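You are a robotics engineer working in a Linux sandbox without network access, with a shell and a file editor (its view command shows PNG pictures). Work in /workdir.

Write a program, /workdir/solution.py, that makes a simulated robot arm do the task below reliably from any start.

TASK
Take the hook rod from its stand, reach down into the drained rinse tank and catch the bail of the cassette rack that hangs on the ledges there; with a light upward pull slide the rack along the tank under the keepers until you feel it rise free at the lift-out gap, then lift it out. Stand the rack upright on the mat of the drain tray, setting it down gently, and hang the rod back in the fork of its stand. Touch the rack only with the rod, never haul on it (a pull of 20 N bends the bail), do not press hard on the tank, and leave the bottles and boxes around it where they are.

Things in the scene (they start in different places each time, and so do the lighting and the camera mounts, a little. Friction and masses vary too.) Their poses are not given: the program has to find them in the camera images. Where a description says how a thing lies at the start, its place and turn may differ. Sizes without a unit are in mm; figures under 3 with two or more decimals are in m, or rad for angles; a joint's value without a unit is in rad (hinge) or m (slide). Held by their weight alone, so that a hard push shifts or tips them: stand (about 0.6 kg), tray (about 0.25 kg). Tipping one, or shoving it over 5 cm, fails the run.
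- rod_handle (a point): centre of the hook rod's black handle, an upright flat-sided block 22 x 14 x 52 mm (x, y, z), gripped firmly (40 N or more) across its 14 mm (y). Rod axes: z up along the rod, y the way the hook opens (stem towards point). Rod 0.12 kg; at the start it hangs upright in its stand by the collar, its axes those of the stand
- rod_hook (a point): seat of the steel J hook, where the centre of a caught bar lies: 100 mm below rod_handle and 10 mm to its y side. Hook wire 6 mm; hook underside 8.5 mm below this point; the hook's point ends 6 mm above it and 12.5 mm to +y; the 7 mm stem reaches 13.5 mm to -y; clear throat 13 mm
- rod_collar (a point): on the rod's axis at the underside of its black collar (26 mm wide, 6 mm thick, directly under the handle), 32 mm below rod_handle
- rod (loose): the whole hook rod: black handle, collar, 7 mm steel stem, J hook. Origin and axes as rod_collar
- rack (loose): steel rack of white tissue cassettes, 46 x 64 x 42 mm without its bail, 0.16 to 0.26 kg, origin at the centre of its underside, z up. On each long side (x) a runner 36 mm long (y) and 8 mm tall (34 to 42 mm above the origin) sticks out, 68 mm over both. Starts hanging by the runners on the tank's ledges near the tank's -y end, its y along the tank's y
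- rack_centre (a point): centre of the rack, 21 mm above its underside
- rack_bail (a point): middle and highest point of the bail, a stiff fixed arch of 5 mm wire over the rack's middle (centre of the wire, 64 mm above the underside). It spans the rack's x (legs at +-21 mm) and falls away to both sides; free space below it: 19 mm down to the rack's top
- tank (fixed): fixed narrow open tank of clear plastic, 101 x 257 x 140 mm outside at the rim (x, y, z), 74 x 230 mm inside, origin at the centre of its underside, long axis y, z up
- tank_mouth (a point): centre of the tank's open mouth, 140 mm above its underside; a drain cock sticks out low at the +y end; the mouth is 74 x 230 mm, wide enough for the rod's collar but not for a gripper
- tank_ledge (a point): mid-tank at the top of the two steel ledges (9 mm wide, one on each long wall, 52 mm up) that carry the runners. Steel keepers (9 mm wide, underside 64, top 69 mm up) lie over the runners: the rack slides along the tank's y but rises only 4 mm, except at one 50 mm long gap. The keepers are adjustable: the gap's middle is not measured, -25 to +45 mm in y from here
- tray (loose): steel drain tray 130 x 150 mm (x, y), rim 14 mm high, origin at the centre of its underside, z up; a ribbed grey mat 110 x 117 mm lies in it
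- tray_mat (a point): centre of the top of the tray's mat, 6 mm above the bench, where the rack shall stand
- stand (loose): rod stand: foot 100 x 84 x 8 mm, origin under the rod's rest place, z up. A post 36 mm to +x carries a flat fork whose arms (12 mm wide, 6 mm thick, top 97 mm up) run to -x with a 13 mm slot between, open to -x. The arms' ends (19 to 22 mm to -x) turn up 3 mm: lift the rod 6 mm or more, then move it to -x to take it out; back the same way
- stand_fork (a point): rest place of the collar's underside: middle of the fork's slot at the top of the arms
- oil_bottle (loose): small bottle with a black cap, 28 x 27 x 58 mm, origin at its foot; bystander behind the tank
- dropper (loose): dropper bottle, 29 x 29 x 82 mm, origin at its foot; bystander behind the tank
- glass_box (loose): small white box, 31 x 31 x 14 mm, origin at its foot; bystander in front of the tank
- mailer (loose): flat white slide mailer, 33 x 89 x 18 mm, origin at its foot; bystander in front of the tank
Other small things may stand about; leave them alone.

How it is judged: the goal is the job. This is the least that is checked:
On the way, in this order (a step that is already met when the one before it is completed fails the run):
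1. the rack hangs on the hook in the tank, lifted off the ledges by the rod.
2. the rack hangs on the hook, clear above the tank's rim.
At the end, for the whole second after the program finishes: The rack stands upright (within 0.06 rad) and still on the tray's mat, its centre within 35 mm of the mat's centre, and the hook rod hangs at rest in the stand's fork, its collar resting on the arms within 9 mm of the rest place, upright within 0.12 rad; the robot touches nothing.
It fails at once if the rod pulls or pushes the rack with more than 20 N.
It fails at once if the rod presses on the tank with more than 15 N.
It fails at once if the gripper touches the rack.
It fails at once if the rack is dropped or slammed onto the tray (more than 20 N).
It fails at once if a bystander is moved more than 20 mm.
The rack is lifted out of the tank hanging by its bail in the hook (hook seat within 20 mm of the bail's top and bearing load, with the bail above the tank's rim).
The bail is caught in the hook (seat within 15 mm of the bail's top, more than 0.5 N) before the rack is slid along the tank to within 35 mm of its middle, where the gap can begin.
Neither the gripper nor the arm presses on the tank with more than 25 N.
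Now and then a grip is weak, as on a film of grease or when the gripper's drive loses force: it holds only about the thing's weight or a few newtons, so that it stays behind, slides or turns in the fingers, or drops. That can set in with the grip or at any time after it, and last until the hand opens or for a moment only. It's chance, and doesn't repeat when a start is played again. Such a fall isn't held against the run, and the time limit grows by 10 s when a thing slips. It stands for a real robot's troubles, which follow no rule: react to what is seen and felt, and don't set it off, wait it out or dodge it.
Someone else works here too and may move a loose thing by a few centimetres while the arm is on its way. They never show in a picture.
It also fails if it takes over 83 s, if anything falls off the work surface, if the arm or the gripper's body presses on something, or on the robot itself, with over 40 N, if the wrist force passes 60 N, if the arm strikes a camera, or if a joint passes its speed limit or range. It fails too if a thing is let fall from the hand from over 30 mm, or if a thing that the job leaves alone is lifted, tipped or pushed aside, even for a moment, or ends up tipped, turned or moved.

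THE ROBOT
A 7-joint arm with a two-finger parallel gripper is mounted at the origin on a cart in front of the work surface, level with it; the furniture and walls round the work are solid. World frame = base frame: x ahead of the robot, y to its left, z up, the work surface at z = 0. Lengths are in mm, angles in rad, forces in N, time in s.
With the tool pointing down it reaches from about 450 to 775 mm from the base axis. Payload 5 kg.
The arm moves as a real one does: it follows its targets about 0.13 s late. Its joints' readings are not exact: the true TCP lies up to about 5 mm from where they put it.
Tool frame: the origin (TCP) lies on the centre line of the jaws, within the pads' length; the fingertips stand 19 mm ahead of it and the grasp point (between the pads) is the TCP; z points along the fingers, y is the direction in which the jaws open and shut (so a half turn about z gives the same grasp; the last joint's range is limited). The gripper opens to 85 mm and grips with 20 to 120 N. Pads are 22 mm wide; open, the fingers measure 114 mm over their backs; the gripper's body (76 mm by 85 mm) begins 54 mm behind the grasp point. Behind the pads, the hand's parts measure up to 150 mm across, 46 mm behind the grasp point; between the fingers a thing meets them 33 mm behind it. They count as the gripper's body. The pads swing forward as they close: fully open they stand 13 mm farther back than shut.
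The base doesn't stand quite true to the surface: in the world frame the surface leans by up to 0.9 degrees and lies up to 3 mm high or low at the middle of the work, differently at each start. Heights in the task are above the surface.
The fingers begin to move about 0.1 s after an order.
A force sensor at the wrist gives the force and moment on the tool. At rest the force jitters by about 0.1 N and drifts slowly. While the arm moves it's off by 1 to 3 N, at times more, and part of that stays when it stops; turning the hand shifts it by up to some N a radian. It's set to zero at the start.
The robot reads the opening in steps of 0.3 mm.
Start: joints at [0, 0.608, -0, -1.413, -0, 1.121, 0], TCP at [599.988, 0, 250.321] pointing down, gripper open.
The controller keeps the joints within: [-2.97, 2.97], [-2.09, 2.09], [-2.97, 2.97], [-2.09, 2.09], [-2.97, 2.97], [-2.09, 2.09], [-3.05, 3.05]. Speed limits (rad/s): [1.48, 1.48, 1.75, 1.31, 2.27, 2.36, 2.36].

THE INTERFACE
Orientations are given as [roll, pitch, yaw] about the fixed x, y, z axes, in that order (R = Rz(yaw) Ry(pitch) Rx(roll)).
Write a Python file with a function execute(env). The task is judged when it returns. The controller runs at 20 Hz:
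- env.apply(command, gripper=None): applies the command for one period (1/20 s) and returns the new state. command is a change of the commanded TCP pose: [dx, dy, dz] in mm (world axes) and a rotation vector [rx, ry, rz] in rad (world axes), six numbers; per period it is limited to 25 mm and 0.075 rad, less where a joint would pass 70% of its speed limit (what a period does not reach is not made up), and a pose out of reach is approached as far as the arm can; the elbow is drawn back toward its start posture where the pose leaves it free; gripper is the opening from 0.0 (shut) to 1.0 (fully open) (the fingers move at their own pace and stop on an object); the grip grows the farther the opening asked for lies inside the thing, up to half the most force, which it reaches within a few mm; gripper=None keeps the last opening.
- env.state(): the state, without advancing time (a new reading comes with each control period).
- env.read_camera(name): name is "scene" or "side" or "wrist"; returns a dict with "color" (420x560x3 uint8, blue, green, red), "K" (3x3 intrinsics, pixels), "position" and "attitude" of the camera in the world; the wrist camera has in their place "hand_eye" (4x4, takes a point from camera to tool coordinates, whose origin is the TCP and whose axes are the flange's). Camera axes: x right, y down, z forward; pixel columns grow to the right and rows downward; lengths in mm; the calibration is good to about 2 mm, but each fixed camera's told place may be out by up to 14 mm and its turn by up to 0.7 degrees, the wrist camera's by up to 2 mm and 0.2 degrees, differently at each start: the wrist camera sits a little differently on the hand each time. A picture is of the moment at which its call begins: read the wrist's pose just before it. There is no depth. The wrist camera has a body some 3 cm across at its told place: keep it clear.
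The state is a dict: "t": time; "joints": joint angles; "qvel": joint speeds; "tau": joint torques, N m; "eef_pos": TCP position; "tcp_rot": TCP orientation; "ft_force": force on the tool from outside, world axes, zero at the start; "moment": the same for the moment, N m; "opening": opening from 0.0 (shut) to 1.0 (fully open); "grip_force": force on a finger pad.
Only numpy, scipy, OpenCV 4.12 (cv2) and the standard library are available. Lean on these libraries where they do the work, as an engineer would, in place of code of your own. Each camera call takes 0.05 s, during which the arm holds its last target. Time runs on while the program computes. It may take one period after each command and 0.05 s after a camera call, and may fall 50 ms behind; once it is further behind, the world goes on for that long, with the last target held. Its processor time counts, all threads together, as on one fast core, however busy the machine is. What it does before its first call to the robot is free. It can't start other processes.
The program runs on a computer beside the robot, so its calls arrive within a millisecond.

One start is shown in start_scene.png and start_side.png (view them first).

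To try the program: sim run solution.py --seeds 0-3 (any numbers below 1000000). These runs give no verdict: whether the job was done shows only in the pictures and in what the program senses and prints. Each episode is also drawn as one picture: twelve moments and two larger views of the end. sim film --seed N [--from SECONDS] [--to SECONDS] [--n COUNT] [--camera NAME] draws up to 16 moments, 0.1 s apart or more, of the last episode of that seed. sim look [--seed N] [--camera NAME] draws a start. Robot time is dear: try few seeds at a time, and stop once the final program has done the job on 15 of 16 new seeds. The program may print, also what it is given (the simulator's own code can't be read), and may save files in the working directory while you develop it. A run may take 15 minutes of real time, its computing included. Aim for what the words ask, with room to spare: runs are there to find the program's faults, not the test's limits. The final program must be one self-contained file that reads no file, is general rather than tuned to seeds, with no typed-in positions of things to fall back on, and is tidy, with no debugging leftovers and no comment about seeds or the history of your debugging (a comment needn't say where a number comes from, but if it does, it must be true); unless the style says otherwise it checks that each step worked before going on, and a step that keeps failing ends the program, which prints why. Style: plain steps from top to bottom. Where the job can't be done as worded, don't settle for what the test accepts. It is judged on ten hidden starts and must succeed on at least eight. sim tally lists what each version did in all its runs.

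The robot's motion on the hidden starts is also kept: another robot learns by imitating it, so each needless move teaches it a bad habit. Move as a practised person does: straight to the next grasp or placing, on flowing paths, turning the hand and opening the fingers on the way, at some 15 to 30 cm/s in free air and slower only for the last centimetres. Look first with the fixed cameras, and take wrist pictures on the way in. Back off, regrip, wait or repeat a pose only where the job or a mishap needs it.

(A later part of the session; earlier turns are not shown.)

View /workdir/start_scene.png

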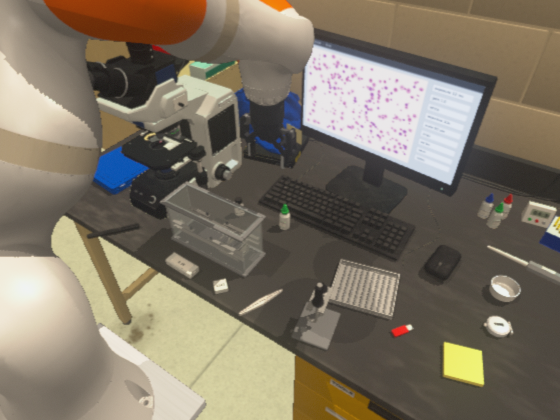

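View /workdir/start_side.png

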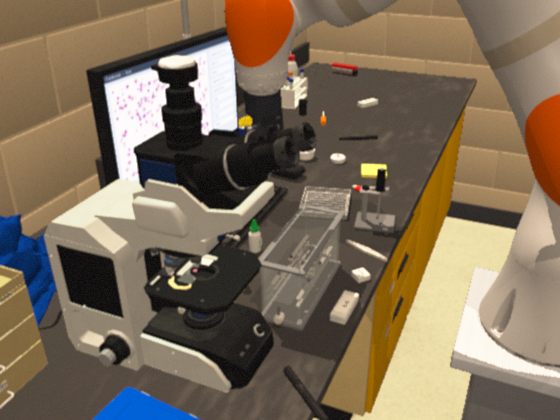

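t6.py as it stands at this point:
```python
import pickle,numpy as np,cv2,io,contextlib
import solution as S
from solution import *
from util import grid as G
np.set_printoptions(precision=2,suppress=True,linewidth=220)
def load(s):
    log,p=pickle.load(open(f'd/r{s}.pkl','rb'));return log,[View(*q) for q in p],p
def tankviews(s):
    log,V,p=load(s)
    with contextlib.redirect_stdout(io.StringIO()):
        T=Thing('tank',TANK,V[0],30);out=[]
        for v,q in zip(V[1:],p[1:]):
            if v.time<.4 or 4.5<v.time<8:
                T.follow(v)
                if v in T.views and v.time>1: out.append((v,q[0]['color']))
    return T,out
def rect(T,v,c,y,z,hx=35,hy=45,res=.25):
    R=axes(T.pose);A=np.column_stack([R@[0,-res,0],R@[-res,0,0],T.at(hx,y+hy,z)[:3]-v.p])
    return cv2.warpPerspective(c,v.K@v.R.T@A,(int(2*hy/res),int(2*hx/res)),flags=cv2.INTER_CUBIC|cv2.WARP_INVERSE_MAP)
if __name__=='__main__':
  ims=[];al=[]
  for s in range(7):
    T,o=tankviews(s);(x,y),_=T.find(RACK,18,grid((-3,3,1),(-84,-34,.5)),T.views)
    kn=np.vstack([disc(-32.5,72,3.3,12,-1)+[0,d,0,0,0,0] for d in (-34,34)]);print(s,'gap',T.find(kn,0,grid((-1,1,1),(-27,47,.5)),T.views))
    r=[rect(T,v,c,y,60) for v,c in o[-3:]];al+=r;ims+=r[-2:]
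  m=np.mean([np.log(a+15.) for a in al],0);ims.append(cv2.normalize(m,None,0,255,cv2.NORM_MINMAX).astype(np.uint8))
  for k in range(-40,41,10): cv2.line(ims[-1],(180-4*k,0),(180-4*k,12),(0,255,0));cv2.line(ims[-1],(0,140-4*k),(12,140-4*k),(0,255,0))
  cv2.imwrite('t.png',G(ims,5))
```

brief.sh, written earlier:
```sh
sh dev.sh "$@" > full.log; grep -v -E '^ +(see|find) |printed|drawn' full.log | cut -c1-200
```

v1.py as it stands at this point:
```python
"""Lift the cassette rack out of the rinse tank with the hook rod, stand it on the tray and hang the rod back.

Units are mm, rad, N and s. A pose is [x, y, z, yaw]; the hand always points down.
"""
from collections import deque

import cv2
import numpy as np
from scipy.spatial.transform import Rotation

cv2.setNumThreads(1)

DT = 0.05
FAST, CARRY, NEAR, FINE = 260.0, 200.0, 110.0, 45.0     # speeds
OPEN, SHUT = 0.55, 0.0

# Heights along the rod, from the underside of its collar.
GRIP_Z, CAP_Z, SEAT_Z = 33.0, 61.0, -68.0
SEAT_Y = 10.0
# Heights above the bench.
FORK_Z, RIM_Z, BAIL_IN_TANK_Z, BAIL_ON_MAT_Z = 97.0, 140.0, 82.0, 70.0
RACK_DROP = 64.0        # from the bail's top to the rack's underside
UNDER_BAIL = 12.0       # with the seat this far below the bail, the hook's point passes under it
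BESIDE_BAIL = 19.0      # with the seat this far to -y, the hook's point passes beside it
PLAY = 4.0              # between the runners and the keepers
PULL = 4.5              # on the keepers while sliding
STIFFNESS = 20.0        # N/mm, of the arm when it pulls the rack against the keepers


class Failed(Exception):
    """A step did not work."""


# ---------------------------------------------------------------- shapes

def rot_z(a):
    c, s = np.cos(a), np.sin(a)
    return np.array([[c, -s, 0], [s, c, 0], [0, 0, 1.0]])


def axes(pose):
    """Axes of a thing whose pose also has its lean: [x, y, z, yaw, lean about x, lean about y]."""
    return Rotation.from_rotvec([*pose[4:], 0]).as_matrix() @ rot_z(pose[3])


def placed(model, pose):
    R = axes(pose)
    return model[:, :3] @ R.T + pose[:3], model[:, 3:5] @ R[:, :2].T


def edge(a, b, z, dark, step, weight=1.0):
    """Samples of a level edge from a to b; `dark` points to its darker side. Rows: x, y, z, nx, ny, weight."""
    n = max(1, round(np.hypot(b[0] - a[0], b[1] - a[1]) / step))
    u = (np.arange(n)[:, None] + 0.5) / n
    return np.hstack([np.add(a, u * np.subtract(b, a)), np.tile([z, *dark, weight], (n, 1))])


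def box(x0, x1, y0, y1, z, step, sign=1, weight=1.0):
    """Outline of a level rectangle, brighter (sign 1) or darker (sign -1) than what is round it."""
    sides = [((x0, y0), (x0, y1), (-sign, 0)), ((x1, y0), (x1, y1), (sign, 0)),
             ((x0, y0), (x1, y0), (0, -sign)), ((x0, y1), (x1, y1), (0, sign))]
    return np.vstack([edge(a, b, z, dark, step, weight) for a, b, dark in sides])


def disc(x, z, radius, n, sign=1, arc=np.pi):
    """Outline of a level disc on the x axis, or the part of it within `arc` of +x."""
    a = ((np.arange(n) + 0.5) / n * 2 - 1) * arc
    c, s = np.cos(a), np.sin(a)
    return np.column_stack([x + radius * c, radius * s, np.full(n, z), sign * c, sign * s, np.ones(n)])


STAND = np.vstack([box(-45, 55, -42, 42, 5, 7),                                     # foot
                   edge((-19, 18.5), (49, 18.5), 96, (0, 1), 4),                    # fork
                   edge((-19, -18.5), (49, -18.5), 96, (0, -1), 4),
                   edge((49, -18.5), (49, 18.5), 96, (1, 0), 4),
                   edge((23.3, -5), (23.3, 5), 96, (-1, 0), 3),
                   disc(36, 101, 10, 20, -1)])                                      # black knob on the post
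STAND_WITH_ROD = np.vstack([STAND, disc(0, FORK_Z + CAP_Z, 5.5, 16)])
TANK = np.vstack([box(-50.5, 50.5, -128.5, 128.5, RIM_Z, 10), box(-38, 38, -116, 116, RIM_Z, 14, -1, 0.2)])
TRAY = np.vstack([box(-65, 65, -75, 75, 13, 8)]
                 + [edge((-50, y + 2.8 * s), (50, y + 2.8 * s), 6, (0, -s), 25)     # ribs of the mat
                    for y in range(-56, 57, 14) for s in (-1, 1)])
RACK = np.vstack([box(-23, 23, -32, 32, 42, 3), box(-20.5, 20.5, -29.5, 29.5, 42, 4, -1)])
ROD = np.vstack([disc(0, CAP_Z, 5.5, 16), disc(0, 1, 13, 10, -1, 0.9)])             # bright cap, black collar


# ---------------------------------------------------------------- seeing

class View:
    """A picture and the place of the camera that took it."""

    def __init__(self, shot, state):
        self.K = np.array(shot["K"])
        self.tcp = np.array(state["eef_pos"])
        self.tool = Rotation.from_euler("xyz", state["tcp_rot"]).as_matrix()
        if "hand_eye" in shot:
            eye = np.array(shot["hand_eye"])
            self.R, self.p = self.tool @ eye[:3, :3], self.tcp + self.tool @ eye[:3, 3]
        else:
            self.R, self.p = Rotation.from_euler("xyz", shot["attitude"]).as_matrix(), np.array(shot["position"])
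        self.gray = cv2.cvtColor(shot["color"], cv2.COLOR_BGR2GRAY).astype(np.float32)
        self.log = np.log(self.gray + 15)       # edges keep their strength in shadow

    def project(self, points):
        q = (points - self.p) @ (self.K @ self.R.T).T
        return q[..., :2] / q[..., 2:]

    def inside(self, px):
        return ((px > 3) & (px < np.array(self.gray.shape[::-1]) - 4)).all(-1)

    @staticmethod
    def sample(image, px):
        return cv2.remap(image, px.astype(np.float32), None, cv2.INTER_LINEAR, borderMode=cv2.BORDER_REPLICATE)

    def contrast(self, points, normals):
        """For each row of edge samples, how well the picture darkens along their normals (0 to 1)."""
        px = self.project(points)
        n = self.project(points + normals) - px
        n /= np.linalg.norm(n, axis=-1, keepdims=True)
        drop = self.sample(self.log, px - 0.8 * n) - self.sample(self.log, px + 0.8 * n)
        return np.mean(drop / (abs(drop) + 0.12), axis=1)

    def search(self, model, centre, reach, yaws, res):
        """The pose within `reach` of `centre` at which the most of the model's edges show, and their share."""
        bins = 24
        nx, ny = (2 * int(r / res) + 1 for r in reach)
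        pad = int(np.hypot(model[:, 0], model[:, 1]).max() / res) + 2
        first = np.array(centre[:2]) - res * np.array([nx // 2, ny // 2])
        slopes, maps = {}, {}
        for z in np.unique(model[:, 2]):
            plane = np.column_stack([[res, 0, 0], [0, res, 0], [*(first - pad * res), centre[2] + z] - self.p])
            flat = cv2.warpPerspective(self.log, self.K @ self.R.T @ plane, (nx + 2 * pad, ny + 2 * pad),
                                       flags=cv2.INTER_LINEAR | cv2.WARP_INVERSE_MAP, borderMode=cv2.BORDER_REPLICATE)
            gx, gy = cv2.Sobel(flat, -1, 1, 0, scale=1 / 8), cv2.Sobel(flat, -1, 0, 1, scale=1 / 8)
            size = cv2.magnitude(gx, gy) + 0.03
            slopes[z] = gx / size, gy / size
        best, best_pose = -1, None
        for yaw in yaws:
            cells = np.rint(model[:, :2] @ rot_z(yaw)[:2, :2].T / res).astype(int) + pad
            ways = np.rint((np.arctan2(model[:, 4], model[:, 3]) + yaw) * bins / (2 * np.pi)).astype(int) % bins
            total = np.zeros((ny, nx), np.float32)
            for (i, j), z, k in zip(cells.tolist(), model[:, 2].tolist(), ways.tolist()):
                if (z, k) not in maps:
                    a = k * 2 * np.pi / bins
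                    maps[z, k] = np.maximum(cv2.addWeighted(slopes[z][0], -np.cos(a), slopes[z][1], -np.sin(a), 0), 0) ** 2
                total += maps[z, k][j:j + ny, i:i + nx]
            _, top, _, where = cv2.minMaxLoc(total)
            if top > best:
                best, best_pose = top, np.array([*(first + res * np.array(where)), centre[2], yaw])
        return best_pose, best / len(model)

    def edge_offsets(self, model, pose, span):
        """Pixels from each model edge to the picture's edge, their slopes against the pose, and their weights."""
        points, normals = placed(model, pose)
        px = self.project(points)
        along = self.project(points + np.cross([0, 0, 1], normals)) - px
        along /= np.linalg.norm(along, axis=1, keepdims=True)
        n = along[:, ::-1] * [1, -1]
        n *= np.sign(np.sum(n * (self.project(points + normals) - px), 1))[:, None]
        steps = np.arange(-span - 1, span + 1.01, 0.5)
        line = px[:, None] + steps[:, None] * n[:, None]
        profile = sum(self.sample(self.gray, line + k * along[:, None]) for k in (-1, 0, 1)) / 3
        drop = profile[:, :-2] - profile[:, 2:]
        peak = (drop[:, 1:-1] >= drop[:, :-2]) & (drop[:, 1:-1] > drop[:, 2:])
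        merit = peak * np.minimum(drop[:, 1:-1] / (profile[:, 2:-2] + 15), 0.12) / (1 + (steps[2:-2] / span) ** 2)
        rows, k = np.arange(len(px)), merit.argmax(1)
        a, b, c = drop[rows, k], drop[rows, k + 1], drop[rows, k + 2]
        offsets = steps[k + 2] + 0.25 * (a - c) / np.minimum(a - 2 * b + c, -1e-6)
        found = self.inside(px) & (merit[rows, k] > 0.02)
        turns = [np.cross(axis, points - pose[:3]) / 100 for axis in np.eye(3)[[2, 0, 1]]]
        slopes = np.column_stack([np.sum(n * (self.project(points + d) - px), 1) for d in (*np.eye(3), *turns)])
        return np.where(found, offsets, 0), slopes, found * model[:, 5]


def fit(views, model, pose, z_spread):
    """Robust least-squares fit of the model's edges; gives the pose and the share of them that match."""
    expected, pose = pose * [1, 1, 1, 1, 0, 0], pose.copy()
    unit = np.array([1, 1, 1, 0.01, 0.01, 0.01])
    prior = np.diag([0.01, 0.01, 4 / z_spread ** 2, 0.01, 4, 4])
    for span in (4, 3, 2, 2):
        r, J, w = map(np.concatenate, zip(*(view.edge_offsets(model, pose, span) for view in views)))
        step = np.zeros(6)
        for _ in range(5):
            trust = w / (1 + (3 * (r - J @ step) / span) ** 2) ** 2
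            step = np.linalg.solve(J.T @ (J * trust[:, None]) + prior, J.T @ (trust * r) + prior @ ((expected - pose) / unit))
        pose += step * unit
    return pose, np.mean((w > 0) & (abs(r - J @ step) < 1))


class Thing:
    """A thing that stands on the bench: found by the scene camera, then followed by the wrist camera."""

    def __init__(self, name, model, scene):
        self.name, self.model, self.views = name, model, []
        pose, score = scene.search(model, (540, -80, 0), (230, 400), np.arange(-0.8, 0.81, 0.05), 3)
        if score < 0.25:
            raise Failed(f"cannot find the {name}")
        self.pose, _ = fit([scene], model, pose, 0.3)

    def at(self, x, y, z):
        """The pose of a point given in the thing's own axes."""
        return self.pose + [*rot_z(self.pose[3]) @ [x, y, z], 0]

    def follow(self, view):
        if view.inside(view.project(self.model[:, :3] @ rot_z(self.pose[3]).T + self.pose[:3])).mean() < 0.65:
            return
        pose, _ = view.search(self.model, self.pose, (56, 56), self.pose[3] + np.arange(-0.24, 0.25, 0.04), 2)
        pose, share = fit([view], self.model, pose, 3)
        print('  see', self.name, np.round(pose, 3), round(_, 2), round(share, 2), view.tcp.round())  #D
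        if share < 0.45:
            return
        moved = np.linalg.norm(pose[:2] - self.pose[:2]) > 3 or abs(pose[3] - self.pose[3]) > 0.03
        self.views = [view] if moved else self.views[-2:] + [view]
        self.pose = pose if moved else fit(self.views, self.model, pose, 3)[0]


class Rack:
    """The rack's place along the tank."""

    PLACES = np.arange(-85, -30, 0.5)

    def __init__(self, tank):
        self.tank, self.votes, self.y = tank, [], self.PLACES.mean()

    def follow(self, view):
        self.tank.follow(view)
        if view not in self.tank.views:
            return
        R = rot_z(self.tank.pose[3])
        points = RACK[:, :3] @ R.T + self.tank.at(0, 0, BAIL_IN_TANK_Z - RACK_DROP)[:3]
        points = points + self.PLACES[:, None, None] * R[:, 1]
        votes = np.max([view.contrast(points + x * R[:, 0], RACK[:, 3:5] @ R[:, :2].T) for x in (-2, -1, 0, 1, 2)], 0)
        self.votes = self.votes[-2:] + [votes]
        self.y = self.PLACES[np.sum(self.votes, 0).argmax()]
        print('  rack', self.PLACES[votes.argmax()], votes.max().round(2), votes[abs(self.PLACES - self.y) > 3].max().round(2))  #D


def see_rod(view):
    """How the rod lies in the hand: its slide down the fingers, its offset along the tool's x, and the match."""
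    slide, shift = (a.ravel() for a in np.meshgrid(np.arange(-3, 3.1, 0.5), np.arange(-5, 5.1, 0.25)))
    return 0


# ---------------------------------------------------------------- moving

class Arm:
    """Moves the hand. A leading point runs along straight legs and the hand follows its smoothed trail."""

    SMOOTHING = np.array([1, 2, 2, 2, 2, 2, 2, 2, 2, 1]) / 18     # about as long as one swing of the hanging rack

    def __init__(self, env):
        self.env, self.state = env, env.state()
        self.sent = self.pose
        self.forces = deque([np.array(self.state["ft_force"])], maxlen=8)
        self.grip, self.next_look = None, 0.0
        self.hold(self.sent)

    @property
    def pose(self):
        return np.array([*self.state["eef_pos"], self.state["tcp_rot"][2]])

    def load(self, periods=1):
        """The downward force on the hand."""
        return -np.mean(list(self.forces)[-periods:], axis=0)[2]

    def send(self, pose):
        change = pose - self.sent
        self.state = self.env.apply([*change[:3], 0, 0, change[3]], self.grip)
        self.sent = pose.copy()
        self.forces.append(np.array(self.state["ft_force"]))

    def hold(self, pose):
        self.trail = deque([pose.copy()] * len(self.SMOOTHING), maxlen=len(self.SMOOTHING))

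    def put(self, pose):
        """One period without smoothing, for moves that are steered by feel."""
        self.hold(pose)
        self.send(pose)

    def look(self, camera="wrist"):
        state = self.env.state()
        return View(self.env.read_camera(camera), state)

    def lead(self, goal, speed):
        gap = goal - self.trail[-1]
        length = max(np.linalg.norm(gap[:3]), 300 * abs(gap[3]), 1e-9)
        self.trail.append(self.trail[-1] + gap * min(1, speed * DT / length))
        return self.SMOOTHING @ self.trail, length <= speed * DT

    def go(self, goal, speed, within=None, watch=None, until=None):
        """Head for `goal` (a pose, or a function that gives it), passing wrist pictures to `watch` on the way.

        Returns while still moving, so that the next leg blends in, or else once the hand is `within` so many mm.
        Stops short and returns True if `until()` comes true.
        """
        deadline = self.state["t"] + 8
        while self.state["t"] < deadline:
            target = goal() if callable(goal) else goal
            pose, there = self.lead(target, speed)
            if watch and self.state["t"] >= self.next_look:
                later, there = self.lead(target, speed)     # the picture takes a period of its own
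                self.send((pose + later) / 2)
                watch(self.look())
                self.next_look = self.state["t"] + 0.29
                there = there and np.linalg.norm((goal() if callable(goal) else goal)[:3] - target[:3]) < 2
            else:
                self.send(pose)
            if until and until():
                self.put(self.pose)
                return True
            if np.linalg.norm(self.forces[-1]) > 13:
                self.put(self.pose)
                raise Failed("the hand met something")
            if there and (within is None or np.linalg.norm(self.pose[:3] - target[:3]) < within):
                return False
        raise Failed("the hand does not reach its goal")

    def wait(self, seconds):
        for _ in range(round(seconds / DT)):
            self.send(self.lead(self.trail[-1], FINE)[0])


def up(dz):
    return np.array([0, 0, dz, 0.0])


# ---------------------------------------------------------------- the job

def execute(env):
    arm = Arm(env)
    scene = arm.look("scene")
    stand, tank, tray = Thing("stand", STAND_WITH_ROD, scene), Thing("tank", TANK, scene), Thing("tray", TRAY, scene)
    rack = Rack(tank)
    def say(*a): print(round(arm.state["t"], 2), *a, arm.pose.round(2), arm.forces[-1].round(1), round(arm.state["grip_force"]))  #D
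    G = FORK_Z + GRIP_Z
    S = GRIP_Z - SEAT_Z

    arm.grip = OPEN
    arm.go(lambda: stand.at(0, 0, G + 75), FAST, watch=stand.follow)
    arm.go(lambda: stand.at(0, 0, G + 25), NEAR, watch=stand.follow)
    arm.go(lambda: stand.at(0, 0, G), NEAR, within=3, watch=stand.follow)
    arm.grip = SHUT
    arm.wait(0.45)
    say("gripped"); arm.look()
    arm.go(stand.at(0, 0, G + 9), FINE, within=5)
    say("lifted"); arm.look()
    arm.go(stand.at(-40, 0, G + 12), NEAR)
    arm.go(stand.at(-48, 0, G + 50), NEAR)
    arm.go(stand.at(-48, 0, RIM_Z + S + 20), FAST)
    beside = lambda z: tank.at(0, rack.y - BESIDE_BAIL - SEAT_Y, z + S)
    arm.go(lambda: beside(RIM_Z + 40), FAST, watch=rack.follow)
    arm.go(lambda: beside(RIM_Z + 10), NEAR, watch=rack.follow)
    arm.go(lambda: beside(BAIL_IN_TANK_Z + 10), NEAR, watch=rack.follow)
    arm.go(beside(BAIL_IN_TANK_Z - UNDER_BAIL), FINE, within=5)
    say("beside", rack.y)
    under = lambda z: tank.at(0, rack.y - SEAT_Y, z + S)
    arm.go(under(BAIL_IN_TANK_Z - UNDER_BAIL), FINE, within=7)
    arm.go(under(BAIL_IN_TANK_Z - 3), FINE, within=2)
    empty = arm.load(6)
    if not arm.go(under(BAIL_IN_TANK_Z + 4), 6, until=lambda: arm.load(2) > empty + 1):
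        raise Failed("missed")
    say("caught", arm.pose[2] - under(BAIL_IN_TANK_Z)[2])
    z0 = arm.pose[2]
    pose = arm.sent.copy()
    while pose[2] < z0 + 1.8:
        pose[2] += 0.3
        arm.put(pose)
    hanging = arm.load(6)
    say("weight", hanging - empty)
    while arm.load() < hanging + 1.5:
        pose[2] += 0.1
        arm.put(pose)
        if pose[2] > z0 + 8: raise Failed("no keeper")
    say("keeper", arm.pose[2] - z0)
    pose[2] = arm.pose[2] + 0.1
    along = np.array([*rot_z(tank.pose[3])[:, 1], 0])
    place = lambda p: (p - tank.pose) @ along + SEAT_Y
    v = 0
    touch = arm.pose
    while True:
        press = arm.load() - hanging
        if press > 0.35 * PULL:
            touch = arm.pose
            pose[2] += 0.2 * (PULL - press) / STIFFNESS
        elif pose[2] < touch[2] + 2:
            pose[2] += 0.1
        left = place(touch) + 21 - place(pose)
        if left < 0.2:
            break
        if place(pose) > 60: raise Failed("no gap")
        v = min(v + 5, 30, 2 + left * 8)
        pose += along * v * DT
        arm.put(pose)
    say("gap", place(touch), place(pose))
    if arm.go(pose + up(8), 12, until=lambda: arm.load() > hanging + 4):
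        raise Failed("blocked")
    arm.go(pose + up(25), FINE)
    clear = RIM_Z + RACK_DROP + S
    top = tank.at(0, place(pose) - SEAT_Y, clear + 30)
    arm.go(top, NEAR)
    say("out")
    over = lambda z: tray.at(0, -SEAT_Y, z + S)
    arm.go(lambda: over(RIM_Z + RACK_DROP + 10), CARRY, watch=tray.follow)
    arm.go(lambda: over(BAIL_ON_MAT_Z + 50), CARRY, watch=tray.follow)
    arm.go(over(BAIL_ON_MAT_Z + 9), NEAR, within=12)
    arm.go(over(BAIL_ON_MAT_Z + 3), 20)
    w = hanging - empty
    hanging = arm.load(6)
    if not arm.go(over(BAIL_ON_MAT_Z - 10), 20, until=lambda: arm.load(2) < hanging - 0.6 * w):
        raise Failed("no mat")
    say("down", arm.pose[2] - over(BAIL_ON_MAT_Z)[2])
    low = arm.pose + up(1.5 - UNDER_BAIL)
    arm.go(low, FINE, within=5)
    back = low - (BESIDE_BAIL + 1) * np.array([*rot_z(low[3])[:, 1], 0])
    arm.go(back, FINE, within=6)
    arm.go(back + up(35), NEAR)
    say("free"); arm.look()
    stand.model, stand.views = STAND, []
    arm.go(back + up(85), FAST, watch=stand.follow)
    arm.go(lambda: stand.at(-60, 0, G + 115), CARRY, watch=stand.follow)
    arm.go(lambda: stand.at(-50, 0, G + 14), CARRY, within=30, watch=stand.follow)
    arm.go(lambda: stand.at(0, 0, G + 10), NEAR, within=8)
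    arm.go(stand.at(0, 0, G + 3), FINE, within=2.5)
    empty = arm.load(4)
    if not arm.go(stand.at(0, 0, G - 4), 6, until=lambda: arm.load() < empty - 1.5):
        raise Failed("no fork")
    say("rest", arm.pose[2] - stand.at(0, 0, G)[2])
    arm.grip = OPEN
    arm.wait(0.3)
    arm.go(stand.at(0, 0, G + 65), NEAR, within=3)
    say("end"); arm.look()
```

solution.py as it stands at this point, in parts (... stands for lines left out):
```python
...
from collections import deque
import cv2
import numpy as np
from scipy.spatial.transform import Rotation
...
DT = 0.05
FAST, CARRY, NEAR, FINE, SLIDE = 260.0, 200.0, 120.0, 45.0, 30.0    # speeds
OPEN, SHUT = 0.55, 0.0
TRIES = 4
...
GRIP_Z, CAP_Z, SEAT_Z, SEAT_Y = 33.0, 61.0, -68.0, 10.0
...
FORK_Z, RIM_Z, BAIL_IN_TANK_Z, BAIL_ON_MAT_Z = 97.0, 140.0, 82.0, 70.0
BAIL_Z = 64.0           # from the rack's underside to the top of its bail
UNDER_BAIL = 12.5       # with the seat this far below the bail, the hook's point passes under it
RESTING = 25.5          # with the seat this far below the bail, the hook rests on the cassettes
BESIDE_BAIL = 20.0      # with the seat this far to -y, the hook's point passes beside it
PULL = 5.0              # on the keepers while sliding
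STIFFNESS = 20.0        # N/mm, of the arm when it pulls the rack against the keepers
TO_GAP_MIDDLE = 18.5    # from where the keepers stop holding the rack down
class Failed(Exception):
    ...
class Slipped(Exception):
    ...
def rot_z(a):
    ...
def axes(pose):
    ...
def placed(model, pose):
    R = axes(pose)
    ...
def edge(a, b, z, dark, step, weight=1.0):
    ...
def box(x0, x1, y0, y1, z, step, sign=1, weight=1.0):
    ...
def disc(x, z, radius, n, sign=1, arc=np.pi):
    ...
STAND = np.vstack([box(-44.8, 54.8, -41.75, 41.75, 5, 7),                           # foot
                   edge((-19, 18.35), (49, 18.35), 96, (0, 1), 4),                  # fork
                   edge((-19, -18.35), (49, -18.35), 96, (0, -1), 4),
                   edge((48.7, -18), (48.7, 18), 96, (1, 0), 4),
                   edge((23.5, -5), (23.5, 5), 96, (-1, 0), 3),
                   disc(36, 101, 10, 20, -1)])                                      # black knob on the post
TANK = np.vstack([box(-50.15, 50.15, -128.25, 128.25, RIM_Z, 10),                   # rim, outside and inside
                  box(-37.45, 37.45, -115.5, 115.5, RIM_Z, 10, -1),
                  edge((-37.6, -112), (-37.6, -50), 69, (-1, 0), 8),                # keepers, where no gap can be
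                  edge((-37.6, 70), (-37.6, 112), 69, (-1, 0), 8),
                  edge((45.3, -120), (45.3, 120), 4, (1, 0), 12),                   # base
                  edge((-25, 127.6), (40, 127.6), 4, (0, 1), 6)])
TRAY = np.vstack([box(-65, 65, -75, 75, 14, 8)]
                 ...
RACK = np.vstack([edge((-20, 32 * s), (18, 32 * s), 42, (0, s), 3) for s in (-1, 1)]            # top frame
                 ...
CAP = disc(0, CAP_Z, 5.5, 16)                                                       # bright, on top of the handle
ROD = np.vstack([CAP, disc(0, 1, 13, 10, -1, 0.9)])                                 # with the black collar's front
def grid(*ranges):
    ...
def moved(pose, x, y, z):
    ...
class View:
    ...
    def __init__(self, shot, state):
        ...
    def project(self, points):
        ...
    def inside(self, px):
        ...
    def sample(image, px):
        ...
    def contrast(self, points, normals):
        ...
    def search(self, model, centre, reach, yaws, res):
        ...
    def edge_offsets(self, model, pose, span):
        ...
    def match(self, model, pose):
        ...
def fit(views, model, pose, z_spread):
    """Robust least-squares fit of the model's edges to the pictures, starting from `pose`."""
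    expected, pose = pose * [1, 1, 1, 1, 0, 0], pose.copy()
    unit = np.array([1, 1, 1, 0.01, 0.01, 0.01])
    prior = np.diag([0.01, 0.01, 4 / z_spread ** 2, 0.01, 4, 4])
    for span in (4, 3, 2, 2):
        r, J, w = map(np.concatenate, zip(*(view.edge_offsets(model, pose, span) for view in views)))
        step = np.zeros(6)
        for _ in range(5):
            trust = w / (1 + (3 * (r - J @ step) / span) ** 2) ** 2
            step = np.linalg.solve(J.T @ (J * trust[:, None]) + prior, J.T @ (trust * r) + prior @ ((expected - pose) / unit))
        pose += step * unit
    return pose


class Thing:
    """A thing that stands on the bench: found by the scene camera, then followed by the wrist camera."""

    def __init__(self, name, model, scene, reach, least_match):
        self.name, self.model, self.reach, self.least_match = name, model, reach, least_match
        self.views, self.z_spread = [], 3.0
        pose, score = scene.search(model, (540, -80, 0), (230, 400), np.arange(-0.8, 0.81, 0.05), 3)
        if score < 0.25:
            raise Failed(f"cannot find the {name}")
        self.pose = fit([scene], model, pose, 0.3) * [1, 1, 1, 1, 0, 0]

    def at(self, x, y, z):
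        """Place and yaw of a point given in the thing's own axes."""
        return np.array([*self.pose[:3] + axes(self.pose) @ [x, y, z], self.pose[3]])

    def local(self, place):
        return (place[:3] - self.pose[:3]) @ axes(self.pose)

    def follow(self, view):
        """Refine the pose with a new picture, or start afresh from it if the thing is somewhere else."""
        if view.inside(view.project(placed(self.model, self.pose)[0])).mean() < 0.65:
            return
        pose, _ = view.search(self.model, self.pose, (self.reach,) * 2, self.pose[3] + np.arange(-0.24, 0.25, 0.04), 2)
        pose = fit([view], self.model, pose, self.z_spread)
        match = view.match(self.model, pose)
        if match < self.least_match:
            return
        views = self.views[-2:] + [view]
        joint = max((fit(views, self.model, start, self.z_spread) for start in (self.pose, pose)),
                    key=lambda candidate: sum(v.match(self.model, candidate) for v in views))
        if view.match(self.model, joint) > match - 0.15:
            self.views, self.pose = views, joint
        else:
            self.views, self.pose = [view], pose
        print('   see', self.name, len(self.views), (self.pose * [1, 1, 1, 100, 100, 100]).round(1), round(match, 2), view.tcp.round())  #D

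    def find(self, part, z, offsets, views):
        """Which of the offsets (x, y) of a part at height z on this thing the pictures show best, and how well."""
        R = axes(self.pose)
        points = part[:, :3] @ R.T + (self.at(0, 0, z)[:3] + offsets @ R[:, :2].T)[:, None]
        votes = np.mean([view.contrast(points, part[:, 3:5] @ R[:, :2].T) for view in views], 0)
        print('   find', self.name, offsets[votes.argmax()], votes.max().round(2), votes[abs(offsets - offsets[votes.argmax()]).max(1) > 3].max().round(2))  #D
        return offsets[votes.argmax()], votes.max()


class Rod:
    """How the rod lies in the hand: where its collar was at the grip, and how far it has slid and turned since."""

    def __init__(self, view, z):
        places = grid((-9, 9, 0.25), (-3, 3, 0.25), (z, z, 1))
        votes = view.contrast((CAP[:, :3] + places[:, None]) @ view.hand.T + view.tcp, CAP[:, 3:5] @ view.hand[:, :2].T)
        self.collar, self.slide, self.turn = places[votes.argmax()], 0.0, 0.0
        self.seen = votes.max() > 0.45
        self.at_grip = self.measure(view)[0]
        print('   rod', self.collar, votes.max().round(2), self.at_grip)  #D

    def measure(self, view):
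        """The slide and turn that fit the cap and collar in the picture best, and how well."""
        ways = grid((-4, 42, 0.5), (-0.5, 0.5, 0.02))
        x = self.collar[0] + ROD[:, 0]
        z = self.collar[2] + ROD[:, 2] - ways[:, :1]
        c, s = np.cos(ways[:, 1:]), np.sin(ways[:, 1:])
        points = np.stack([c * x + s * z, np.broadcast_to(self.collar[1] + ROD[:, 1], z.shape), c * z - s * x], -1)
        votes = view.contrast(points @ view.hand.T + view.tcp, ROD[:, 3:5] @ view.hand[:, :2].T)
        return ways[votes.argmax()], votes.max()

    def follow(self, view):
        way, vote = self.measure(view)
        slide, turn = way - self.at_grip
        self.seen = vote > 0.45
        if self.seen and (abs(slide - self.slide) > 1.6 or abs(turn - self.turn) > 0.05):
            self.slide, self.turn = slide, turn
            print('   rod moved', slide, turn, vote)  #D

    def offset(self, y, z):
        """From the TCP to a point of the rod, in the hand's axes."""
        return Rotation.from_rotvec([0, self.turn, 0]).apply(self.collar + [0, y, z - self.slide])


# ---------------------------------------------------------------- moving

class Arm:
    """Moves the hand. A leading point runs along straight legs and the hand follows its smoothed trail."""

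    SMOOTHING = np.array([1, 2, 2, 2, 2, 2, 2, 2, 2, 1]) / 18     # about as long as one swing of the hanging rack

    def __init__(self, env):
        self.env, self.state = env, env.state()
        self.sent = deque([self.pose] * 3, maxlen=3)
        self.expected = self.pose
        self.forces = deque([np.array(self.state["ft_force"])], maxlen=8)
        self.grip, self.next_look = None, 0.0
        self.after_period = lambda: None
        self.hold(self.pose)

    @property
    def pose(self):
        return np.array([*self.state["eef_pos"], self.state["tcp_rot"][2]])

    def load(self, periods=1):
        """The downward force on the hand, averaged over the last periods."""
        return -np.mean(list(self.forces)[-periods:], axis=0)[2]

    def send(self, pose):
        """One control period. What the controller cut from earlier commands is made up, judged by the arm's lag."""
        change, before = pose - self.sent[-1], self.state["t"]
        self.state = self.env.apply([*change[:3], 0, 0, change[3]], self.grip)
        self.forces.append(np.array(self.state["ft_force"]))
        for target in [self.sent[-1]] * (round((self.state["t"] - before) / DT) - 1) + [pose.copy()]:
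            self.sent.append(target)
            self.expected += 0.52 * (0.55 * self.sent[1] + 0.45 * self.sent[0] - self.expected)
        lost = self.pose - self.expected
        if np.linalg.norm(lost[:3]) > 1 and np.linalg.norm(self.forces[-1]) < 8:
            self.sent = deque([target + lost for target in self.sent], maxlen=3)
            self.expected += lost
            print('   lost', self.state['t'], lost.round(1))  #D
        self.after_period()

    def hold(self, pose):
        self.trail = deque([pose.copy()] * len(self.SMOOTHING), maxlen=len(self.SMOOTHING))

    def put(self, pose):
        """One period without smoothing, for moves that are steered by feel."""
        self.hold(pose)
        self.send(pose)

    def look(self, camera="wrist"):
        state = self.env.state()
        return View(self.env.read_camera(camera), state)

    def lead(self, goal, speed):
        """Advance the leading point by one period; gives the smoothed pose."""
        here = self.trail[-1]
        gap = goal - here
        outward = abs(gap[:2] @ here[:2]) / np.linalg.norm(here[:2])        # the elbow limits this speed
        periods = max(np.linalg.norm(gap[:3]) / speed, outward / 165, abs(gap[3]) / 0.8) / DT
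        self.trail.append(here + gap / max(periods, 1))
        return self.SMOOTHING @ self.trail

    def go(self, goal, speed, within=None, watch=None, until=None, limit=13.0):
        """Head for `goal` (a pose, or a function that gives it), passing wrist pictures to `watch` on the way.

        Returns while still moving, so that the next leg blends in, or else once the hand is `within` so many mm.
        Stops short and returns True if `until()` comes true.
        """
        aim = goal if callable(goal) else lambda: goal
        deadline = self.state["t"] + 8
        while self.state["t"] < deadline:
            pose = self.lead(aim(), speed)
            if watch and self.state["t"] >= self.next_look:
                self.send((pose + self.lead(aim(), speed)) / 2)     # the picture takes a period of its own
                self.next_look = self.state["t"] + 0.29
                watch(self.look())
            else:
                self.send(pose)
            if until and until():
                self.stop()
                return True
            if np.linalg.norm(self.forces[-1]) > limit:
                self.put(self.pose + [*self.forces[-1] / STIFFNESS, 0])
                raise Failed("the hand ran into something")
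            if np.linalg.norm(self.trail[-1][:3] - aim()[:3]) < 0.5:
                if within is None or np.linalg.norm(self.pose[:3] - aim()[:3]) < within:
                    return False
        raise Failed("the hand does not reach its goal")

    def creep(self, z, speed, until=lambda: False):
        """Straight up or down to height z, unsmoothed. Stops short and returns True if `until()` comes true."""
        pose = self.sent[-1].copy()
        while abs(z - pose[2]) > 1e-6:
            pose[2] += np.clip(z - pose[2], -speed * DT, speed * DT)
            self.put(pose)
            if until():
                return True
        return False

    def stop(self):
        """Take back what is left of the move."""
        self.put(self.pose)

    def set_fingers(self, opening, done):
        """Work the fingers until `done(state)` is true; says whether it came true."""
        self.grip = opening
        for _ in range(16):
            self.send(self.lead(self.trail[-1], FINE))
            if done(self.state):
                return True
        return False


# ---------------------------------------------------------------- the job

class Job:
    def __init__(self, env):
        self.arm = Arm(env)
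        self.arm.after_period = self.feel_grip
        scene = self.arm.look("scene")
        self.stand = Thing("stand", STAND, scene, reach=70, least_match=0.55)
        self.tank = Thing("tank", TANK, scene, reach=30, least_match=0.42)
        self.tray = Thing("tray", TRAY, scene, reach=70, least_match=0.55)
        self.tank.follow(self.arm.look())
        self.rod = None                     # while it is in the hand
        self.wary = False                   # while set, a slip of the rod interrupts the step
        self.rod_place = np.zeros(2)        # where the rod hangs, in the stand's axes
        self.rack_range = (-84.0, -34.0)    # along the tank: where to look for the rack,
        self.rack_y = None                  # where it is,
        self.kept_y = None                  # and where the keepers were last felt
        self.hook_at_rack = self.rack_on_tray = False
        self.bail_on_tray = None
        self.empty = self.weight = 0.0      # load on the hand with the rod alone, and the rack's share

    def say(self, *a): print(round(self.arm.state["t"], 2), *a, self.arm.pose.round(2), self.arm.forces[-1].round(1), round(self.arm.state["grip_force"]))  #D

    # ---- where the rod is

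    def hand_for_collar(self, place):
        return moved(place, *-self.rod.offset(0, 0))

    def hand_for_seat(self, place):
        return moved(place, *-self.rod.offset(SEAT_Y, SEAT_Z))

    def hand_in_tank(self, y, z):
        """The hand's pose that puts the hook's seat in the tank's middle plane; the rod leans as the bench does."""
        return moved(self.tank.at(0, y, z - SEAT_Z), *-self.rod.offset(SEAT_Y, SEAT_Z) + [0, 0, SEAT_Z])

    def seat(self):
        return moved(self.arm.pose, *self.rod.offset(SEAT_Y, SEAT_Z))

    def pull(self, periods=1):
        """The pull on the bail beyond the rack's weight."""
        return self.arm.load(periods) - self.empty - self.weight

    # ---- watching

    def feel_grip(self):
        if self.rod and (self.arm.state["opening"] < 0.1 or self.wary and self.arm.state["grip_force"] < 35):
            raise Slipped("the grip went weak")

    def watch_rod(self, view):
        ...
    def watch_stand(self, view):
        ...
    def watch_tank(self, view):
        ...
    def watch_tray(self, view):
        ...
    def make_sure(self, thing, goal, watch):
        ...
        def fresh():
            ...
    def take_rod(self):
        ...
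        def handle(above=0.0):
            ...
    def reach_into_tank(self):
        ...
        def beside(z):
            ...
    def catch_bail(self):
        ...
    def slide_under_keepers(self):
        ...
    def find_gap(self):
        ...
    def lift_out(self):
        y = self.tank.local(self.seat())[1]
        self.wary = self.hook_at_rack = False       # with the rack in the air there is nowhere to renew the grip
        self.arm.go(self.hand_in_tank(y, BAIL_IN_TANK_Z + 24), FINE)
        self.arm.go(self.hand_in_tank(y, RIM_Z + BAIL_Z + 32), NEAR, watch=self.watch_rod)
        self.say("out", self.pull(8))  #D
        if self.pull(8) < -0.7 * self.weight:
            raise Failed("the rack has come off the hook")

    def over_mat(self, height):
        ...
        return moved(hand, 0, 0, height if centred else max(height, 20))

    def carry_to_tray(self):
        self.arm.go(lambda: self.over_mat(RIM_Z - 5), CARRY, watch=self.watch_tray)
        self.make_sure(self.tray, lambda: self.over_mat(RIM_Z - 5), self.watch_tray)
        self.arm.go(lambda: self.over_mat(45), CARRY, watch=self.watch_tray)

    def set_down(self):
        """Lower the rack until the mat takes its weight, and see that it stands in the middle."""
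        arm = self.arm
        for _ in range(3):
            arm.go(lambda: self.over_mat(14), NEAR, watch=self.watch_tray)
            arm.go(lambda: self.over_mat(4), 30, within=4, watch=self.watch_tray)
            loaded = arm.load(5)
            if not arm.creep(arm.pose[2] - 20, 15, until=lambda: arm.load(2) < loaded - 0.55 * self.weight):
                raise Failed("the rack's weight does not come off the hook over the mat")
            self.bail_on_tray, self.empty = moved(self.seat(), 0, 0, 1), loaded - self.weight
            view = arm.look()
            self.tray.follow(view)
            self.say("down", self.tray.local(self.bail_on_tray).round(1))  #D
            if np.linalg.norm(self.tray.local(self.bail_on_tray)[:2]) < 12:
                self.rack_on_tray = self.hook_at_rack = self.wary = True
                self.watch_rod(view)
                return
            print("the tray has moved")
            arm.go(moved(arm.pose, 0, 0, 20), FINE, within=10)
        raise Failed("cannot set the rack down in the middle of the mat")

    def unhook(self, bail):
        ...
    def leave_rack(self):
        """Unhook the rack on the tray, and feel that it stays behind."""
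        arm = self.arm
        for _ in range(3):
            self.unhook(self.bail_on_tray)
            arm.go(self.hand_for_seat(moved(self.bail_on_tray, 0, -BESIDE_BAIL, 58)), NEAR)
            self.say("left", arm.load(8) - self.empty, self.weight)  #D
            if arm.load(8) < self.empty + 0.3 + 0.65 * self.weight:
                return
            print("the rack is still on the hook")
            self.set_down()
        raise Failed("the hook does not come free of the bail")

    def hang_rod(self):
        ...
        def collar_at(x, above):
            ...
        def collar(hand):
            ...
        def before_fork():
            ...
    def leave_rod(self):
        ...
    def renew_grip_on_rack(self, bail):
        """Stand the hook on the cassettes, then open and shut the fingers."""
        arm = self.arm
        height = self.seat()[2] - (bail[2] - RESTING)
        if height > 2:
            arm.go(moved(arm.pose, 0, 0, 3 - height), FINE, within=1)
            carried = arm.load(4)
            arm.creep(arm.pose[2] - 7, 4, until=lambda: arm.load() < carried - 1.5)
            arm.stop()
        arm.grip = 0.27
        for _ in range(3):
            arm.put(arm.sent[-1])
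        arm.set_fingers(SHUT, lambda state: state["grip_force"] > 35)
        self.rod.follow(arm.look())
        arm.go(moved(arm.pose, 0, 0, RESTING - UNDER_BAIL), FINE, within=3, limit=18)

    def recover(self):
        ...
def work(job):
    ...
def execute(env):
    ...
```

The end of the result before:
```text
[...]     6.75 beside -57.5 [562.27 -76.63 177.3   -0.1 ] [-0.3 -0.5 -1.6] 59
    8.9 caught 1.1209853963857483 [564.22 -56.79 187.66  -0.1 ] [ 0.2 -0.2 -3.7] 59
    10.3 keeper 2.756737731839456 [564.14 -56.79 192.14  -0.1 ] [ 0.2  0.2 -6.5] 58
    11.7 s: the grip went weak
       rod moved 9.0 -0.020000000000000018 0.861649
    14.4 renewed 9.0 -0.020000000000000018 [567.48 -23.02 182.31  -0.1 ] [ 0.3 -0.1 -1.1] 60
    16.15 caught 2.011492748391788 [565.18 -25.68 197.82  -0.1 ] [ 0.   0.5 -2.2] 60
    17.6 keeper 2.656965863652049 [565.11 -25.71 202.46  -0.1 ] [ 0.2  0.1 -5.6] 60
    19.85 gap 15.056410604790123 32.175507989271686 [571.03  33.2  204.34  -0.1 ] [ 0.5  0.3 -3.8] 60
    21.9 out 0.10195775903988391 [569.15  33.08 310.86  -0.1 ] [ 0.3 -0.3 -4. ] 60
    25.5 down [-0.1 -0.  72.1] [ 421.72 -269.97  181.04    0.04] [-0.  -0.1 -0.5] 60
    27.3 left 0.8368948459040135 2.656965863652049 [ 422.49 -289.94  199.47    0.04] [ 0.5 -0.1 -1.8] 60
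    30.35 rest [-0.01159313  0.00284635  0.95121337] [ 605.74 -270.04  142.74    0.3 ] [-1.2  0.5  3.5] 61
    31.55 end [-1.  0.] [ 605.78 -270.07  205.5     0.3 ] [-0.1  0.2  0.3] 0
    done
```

```bash
cd /workdir; cat > t10.py <<'E'
from t6 import *
for s in (0,2,3,5,6,'i1','i2','i3'):
    log,V,p=load(s);o=[]
    for v,q in zip(V,p):
        if q[1]['grip_force']>20 and v.time>13:
            off=grid((-5,5,1),(-4,4,1),(0,0,1))+[0,10,-33-68-64-(9 if s=='i3' else 0)]
            vt=v.contrast((RACK[:,:3]+off[:,None])@v.hand.T+v.tcp,RACK[:,3:5]@v.hand[:,:2].T)
            o.append(f'{v.time:.1f}:{vt.max():.2f}')
    print(s,*o)
E
python3 t10.py
```

```text
0 14.6:0.43 14.9:0.41 15.3:0.40 15.7:0.39 16.0:0.41 16.4:0.28 16.7:0.36 17.1:0.34 17.4:0.36 17.8:0.49 18.1:0.47 18.4:0.43 18.8:0.27 20.1:0.38 22.0:0.33 22.4:0.16 22.7:0.15 23.1:0.19 23.4:0.08 23.8:0.05 24.1:0.12 24.4:0.11 24.8:0.06
2 14.4:0.67 14.7:0.67 15.0:0.56 15.4:0.61 15.7:0.58 16.1:0.52 16.4:0.52 16.8:0.63 17.1:0.66 17.5:0.64 17.8:0.56 18.2:0.53 18.5:0.43 19.5:0.57 21.1:0.29 21.2:0.23 21.6:0.29 21.9:0.10 22.3:0.10 22.6:0.12 23.0:0.07 23.3:0.06 23.7:0.16 24.0:0.12 24.4:0.19
3 13.8:0.18 14.2:0.13 14.5:0.14 14.9:0.21 15.2:0.25 15.6:0.19 15.9:0.22 16.3:0.32 16.6:0.40 17.0:0.27 17.3:0.31 17.7:0.19 18.7:0.24 20.3:0.12 20.4:0.18 20.8:0.11 21.1:0.11 21.5:0.09 21.8:0.08 22.2:0.09 22.5:0.16 22.9:0.01
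5 13.3:0.36 13.6:0.31 14.0:0.32 14.3:0.32 14.7:0.31 15.0:0.37 15.4:0.43 15.7:0.45 16.1:0.34 16.4:0.20 17.5:0.38 19.2:0.23 19.3:0.22 19.6:0.25 20.0:0.10 20.3:0.06 20.7:0.12 21.0:0.06 21.4:0.10 21.7:0.10 22.1:0.14 22.4:0.18
6 13.8:0.49 14.1:0.43 14.5:0.47 14.8:0.51 15.2:0.41 15.5:0.42 15.9:0.43 16.2:0.50 16.6:0.57 16.9:0.55 17.3:0.39 18.8:0.38 20.6:0.23 21.0:0.29 21.3:0.13 21.7:0.11 22.0:0.13 22.4:0.08 22.7:0.05 23.1:0.11 23.4:0.12 23.8:0.09
i1 15.0:0.44 15.3:0.38 15.7:0.47 16.0:0.49 16.4:0.42 16.7:0.34 17.1:0.45 17.4:0.50 17.8:0.31 18.1:0.41 18.5:0.36 18.8:0.32 19.2:0.23 19.5:0.31 19.9:0.26 20.2:0.28 20.9:0.32 22.7:0.16 23.1:0.22 23.4:0.18 23.8:0.10 24.1:0.06 24.5:0.11 24.8:0.15 25.2:0.12
i2
i3 13.7:0.40 15.1:0.17 20.6:0.50 20.9:0.48 21.2:0.48 21.6:0.45 21.9:0.46 22.2:0.33 22.6:0.52 22.9:0.55 23.3:0.55 23.6:0.35 24.0:0.28 24.4:0.24 24.7:0.33 25.1:0.33 25.5:0.35 27.4:0.19 27.7:0.18 28.1:0.15 28.4:0.07 28.8:0.03 29.1:0.09 29.4:0.09 29.8:0.02
```

```bash
cd /workdir; python3 - <<'E'
s=open('solution.py').read()
def rep(a,b):
    global s
    assert s.count(a)==1,(s.count(a),a);s=s.replace(a,b)
rep('''    # ---- watching
''','''    def rack_hangs(self, expected):
        """Whether the rising hook carries the rack. An unexpected reading is taken again with the hand at rest."""
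        if (self.pull(8) - 0.4 > -self.weight / 2) == expected:     # rising, the sensor reads a little heavy
            return expected
        self.arm.wait(1.0)
        return self.pull(8) > -self.weight / 2

    # ---- watching
''')
rep('''    def stop(self):''','''    def wait(self, seconds):
        for _ in range(round(seconds / DT)):
            self.send(self.lead(self.trail[-1], FINE))

    def stop(self):''')
rep('''            self.send(self.lead(self.trail[-1], FINE))
            if done''','''            self.wait(DT)
            if done''')
rep("if self.pull(8) < -0.7 * self.weight:","if not self.rack_hangs(expected=True):")
rep("if arm.load(8) < self.empty + 0.3 + 0.65 * self.weight:","if not self.rack_hangs(expected=False):")
rep('''            loaded = arm.load(5)
            if not arm.creep(arm.pose[2] - 20, 15, until=lambda: arm.load(2) < loaded - 0.55 * self.weight):
                raise Failed("the rack's weight does not come off the hook over the mat")
            self.bail_on_tray, self.empty = moved(self.seat(), 0, 0, 1), loaded - self.weight
''','''            self.feel_for_mat()
''')
rep('''    def set_down(self):
        """Lower the rack until the mat takes its weight, and see that it stands in the middle."""''','''    def feel_for_mat(self):
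        """Lower the rack until the mat takes its weight."""
        arm = self.arm
        unloaded, lowest = arm.load(5) - self.weight / 2, arm.pose[2] - 20
        while arm.creep(lowest, 15, until=lambda: arm.load(2) < unloaded):
            self.bail_on_tray = moved(self.seat(), 0, 0, 1)
            arm.creep(arm.sent[-1][2] - 2.2, 15)
            self.empty = arm.load(4)
            if self.empty < unloaded:
                return
        raise Failed("the rack's weight does not come off the hook over the mat")

    def set_down(self):
        """Stand the rack on the mat, and see that it is in the middle."""''')
rep('''        arm.grip = 0.27
        for _ in range(3):
            arm.put(arm.sent[-1])
''','''        arm.grip = 0.27
        arm.wait(0.15)
''')
open('solution.py','w').write(s)
E
cat > inj.sh <<'E'
echo "($2)" > inj.txt; echo "=== inject $2"; sh brief.sh $1 | grep -v ' lost '; cp d/r$1.pkl d/r$3.pkl; echo None > inj.txt
E
sh inj.sh 9 9.0,99,13.93,1 i1; sh inj.sh 10 11.3,99,14.1,1 i2; sh inj.sh 11 5.0,0.1,14.1,1 i3
```

```text
=== inject 9.0,99,13.93,1
seed 9: ran (45.45 s, 0.15 s of it while the program computed)
  peaks (forces smoothed over 0.04 s; joint_speed as a share of its limit): {'wrist_N': 10.57, 'joint_speed': 0.51}; upsets: ['tray was moved 22 mm at 35.2 s']
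       rod [ -0.75        -0.25       -33.07138544] 0.83 [-0.5   0.02]
    3.05 gripped [ 408.93 -273.8   134.43    0.15] [-0.8  1.1  7.2] 60
    7.3 beside -58.0 [603.71 -28.74 176.62   0.39] [-0.1  0.1 -1.8] 59
       rod moved 33.0 0.0 0.8495336
    10.3 s: the rod moved in the fingers
    11.6 renewed 33.0 0.0 [596.11 -10.29 201.48   0.39] [-0.5 -0.6 -1.4] 60
    17.7 rest [ 0.05391864  0.00719833 -0.42834762] [ 408.51 -273.9   166.98    0.15] [0.2 1.3 6.9] 61
       rod [ -0.5         -0.25       -33.03818994] 0.83 [-0.5   0.02]
    19.15 gripped [ 407.75 -274.26  134.34    0.15] [-0.9  0.8  6.9] 60
    23.3 beside -58.0 [603.43 -28.86 176.79   0.39] [ 0.1 -0.1 -2.1] 59
    25.35 caught 0.45192936241357984 [595.77 -10.38 184.69   0.39] [-0.5  0.2 -3.6] 59
    26.65 keeper 1.9897188654028752 [595.74 -10.38 188.91   0.39] [-0.1  0.1 -6.3] 58
    30.1 gap 20.363406642769508 37.48728839719448 [559.23  77.63 190.24   0.39] [-0.1  0.3 -3.6] 59
    32.2 out 0.4750282451326371 [558.53  79.31 298.54   0.39] [-0.1 -0.1 -4.9] 59
    37.4 down [ 0.   0.1 71.4] [ 567.34 -324.93  172.69    0.17] [ 0.  -0.  -1.4] 60
    39.15 left 0.41924557948307917 1.9897188654028752 [ 570.71 -344.6   193.23    0.17] [ 0.8 -0.3 -1.9] 60
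    42.9 rest [ 0.1582766  -0.07034263 -0.02192738] [ 408.36 -273.81  134.31    0.15] [-2.2  1.8 11.6] 61
    44.1 end [ 1.  -0.5] [ 408.56 -273.9   196.98    0.15] [-0.1  0.1 -0. ] 0
    done
=== inject 11.3,99,14.1,1
seed 10: ran (44.82 s, 0.22 s of it while the program computed)
  peaks (forces smoothed over 0.04 s; joint_speed as a share of its limit): {'wrist_N': 6.84, 'joint_speed': 0.45}
       rod [  0.           1.75       -32.76279841] 0.78 [0.   0.04]
    2.84 gripped [ 601.86 -308.06  131.55    0.25] [-0.1  0.4  1.7] 60
    7.04 beside -52.5 [534.64   3.75 177.23   0.13] [ 0.   0.  -1.5] 60
    9.04 caught 0.22678023581860884 [532.03  23.53 186.61   0.13] [ 0.  -0.2 -3.2] 59
    10.29 keeper 2.6937331373694597 [531.96  23.54 190.76   0.13] [-0.4  0.2 -5.5] 59
    11.54 gap -40.681988961143134 -23.583587181534906 [528.11  52.52 192.18   0.13] [-0.6 -1.  -1.2] 58
       rod moved 38.0 -0.020000000000000018 0.88311315
    12.2 s: the rod moved in the fingers
    13.49 renewed 38.0 -0.020000000000000018 [528.01  53.86 208.9    0.13] [ 0.2  0.1 -0.7] 59
    19.64 rest [ 0.05190211 -0.06331261 -0.02825206] [ 600.47 -309.46  169.46    0.25] [-0.5 -0.1  4.5] 60
       rod [ -0.5          1.5        -33.02313945] 0.79 [0.   0.04]
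    21.09 gripped [ 600.04 -308.08  131.76    0.25] [-0.4  0.4  2.7] 60
    25.29 beside -23.58358718153491 [531.27  32.74 177.43   0.13] [ 0.1 -0.  -1.6] 59
    27.34 caught 0.5132724708396097 [528.65  52.52 187.06   0.13] [-0.3 -0.1 -3.5] 59
    29.89 keeper 2.2272721503443638 [532.1   25.66 191.06   0.13] [-0.3 -0.2 -6.1] 58
    31.09 gap -40.410404244850774 -23.284358687510117 [528.38  53.18 192.29   0.13] [-0.3  0.5 -3.6] 59
    33.19 out 0.5301033760258269 [527.77  53.29 301.11   0.13] [-0.7 -0.3 -4.7] 59
    37.09 down [-0.   0.2 70.4] [ 446.17 -293.03  170.98    0.26] [ 0.1 -0.2 -0.9] 59
    38.84 left 0.9401253970667043 2.2272721503443638 [ 451.35 -312.31  191.62    0.26] [-0.9  0.  -1.2] 59
    42.19 rest [-0.00361997 -0.04184377 -0.02215795] [ 602.32 -308.72  131.72    0.24] [-1.2  0.1  5.2] 60
    43.39 end [1.  0.5] [ 602.33 -308.74  194.42    0.24] [-0.6 -0.4  1. ] 0
    done
=== inject 5.0,0.1,14.1,1
seed 11: ran (36.18 s, 0.13 s of it while the program computed)
  peaks (forces smoothed over 0.04 s; joint_speed as a share of its limit): {'wrist_N': 9.93, 'joint_speed': 0.45}
       rod [ -1.5          0.         -33.15401269] 0.82 [0. 0.]
    2.93 gripped [ 605.11 -308.92  131.18    0.03] [-0.7 -0.3  5.4] 59
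    5.2 s: the grip went weak
       rod moved 30.0 0.0 0.8566366
    9.78 rest [-0.00152024  0.1780966  -0.87030433] [ 606.25 -309.16  160.3     0.03] [-0.9  1.   5.6] 61
       rod [ -0.5          0.         -33.15502217] 0.81 [-1.    0.04]
    11.03 gripped [ 606.24 -308.54  131.18    0.03] [-0.3 -0.7  4.8] 59
    15.28 beside -56.0 [536.33  -6.28 172.66   0.12] [-0.  -0.3 -1. ] 59
    17.43 caught 1.1814873814718112 [533.84  13.59 181.42   0.12] [-0.  -0.3 -3.1] 58
    18.78 keeper 2.211939868011779 [533.77  13.6  185.85   0.12] [ 0.5  0.2 -6.1] 58
    22.18 gap 21.31558916638103 38.50044564321447 [522.35 106.83 186.98   0.12] [ 0.  -0.3 -2.5] 59
    24.28 out 0.009772195311466447 [520.2  109.34 294.19   0.12] [-0.8 -1.  -3.9] 60
    28.48 down [-0.1 -0.1 71.5] [ 441.01 -300.31  168.14    0.18] [-0.5  0.3 -0.8] 60
    30.23 left 0.4677743240208583 2.211939868011779 [ 444.46 -319.83  188.8     0.18] [-0.2 -0.2 -0.9] 60
    33.63 rest [0.00317077 0.15279112 0.01151597] [ 605.42 -308.93  131.18    0.03] [-0.7  0.3  5.1] 60
    34.83 end [0. 0.] [ 605.46 -308.82  193.92    0.03] [0.2 0.  1.1] 0
    done
```

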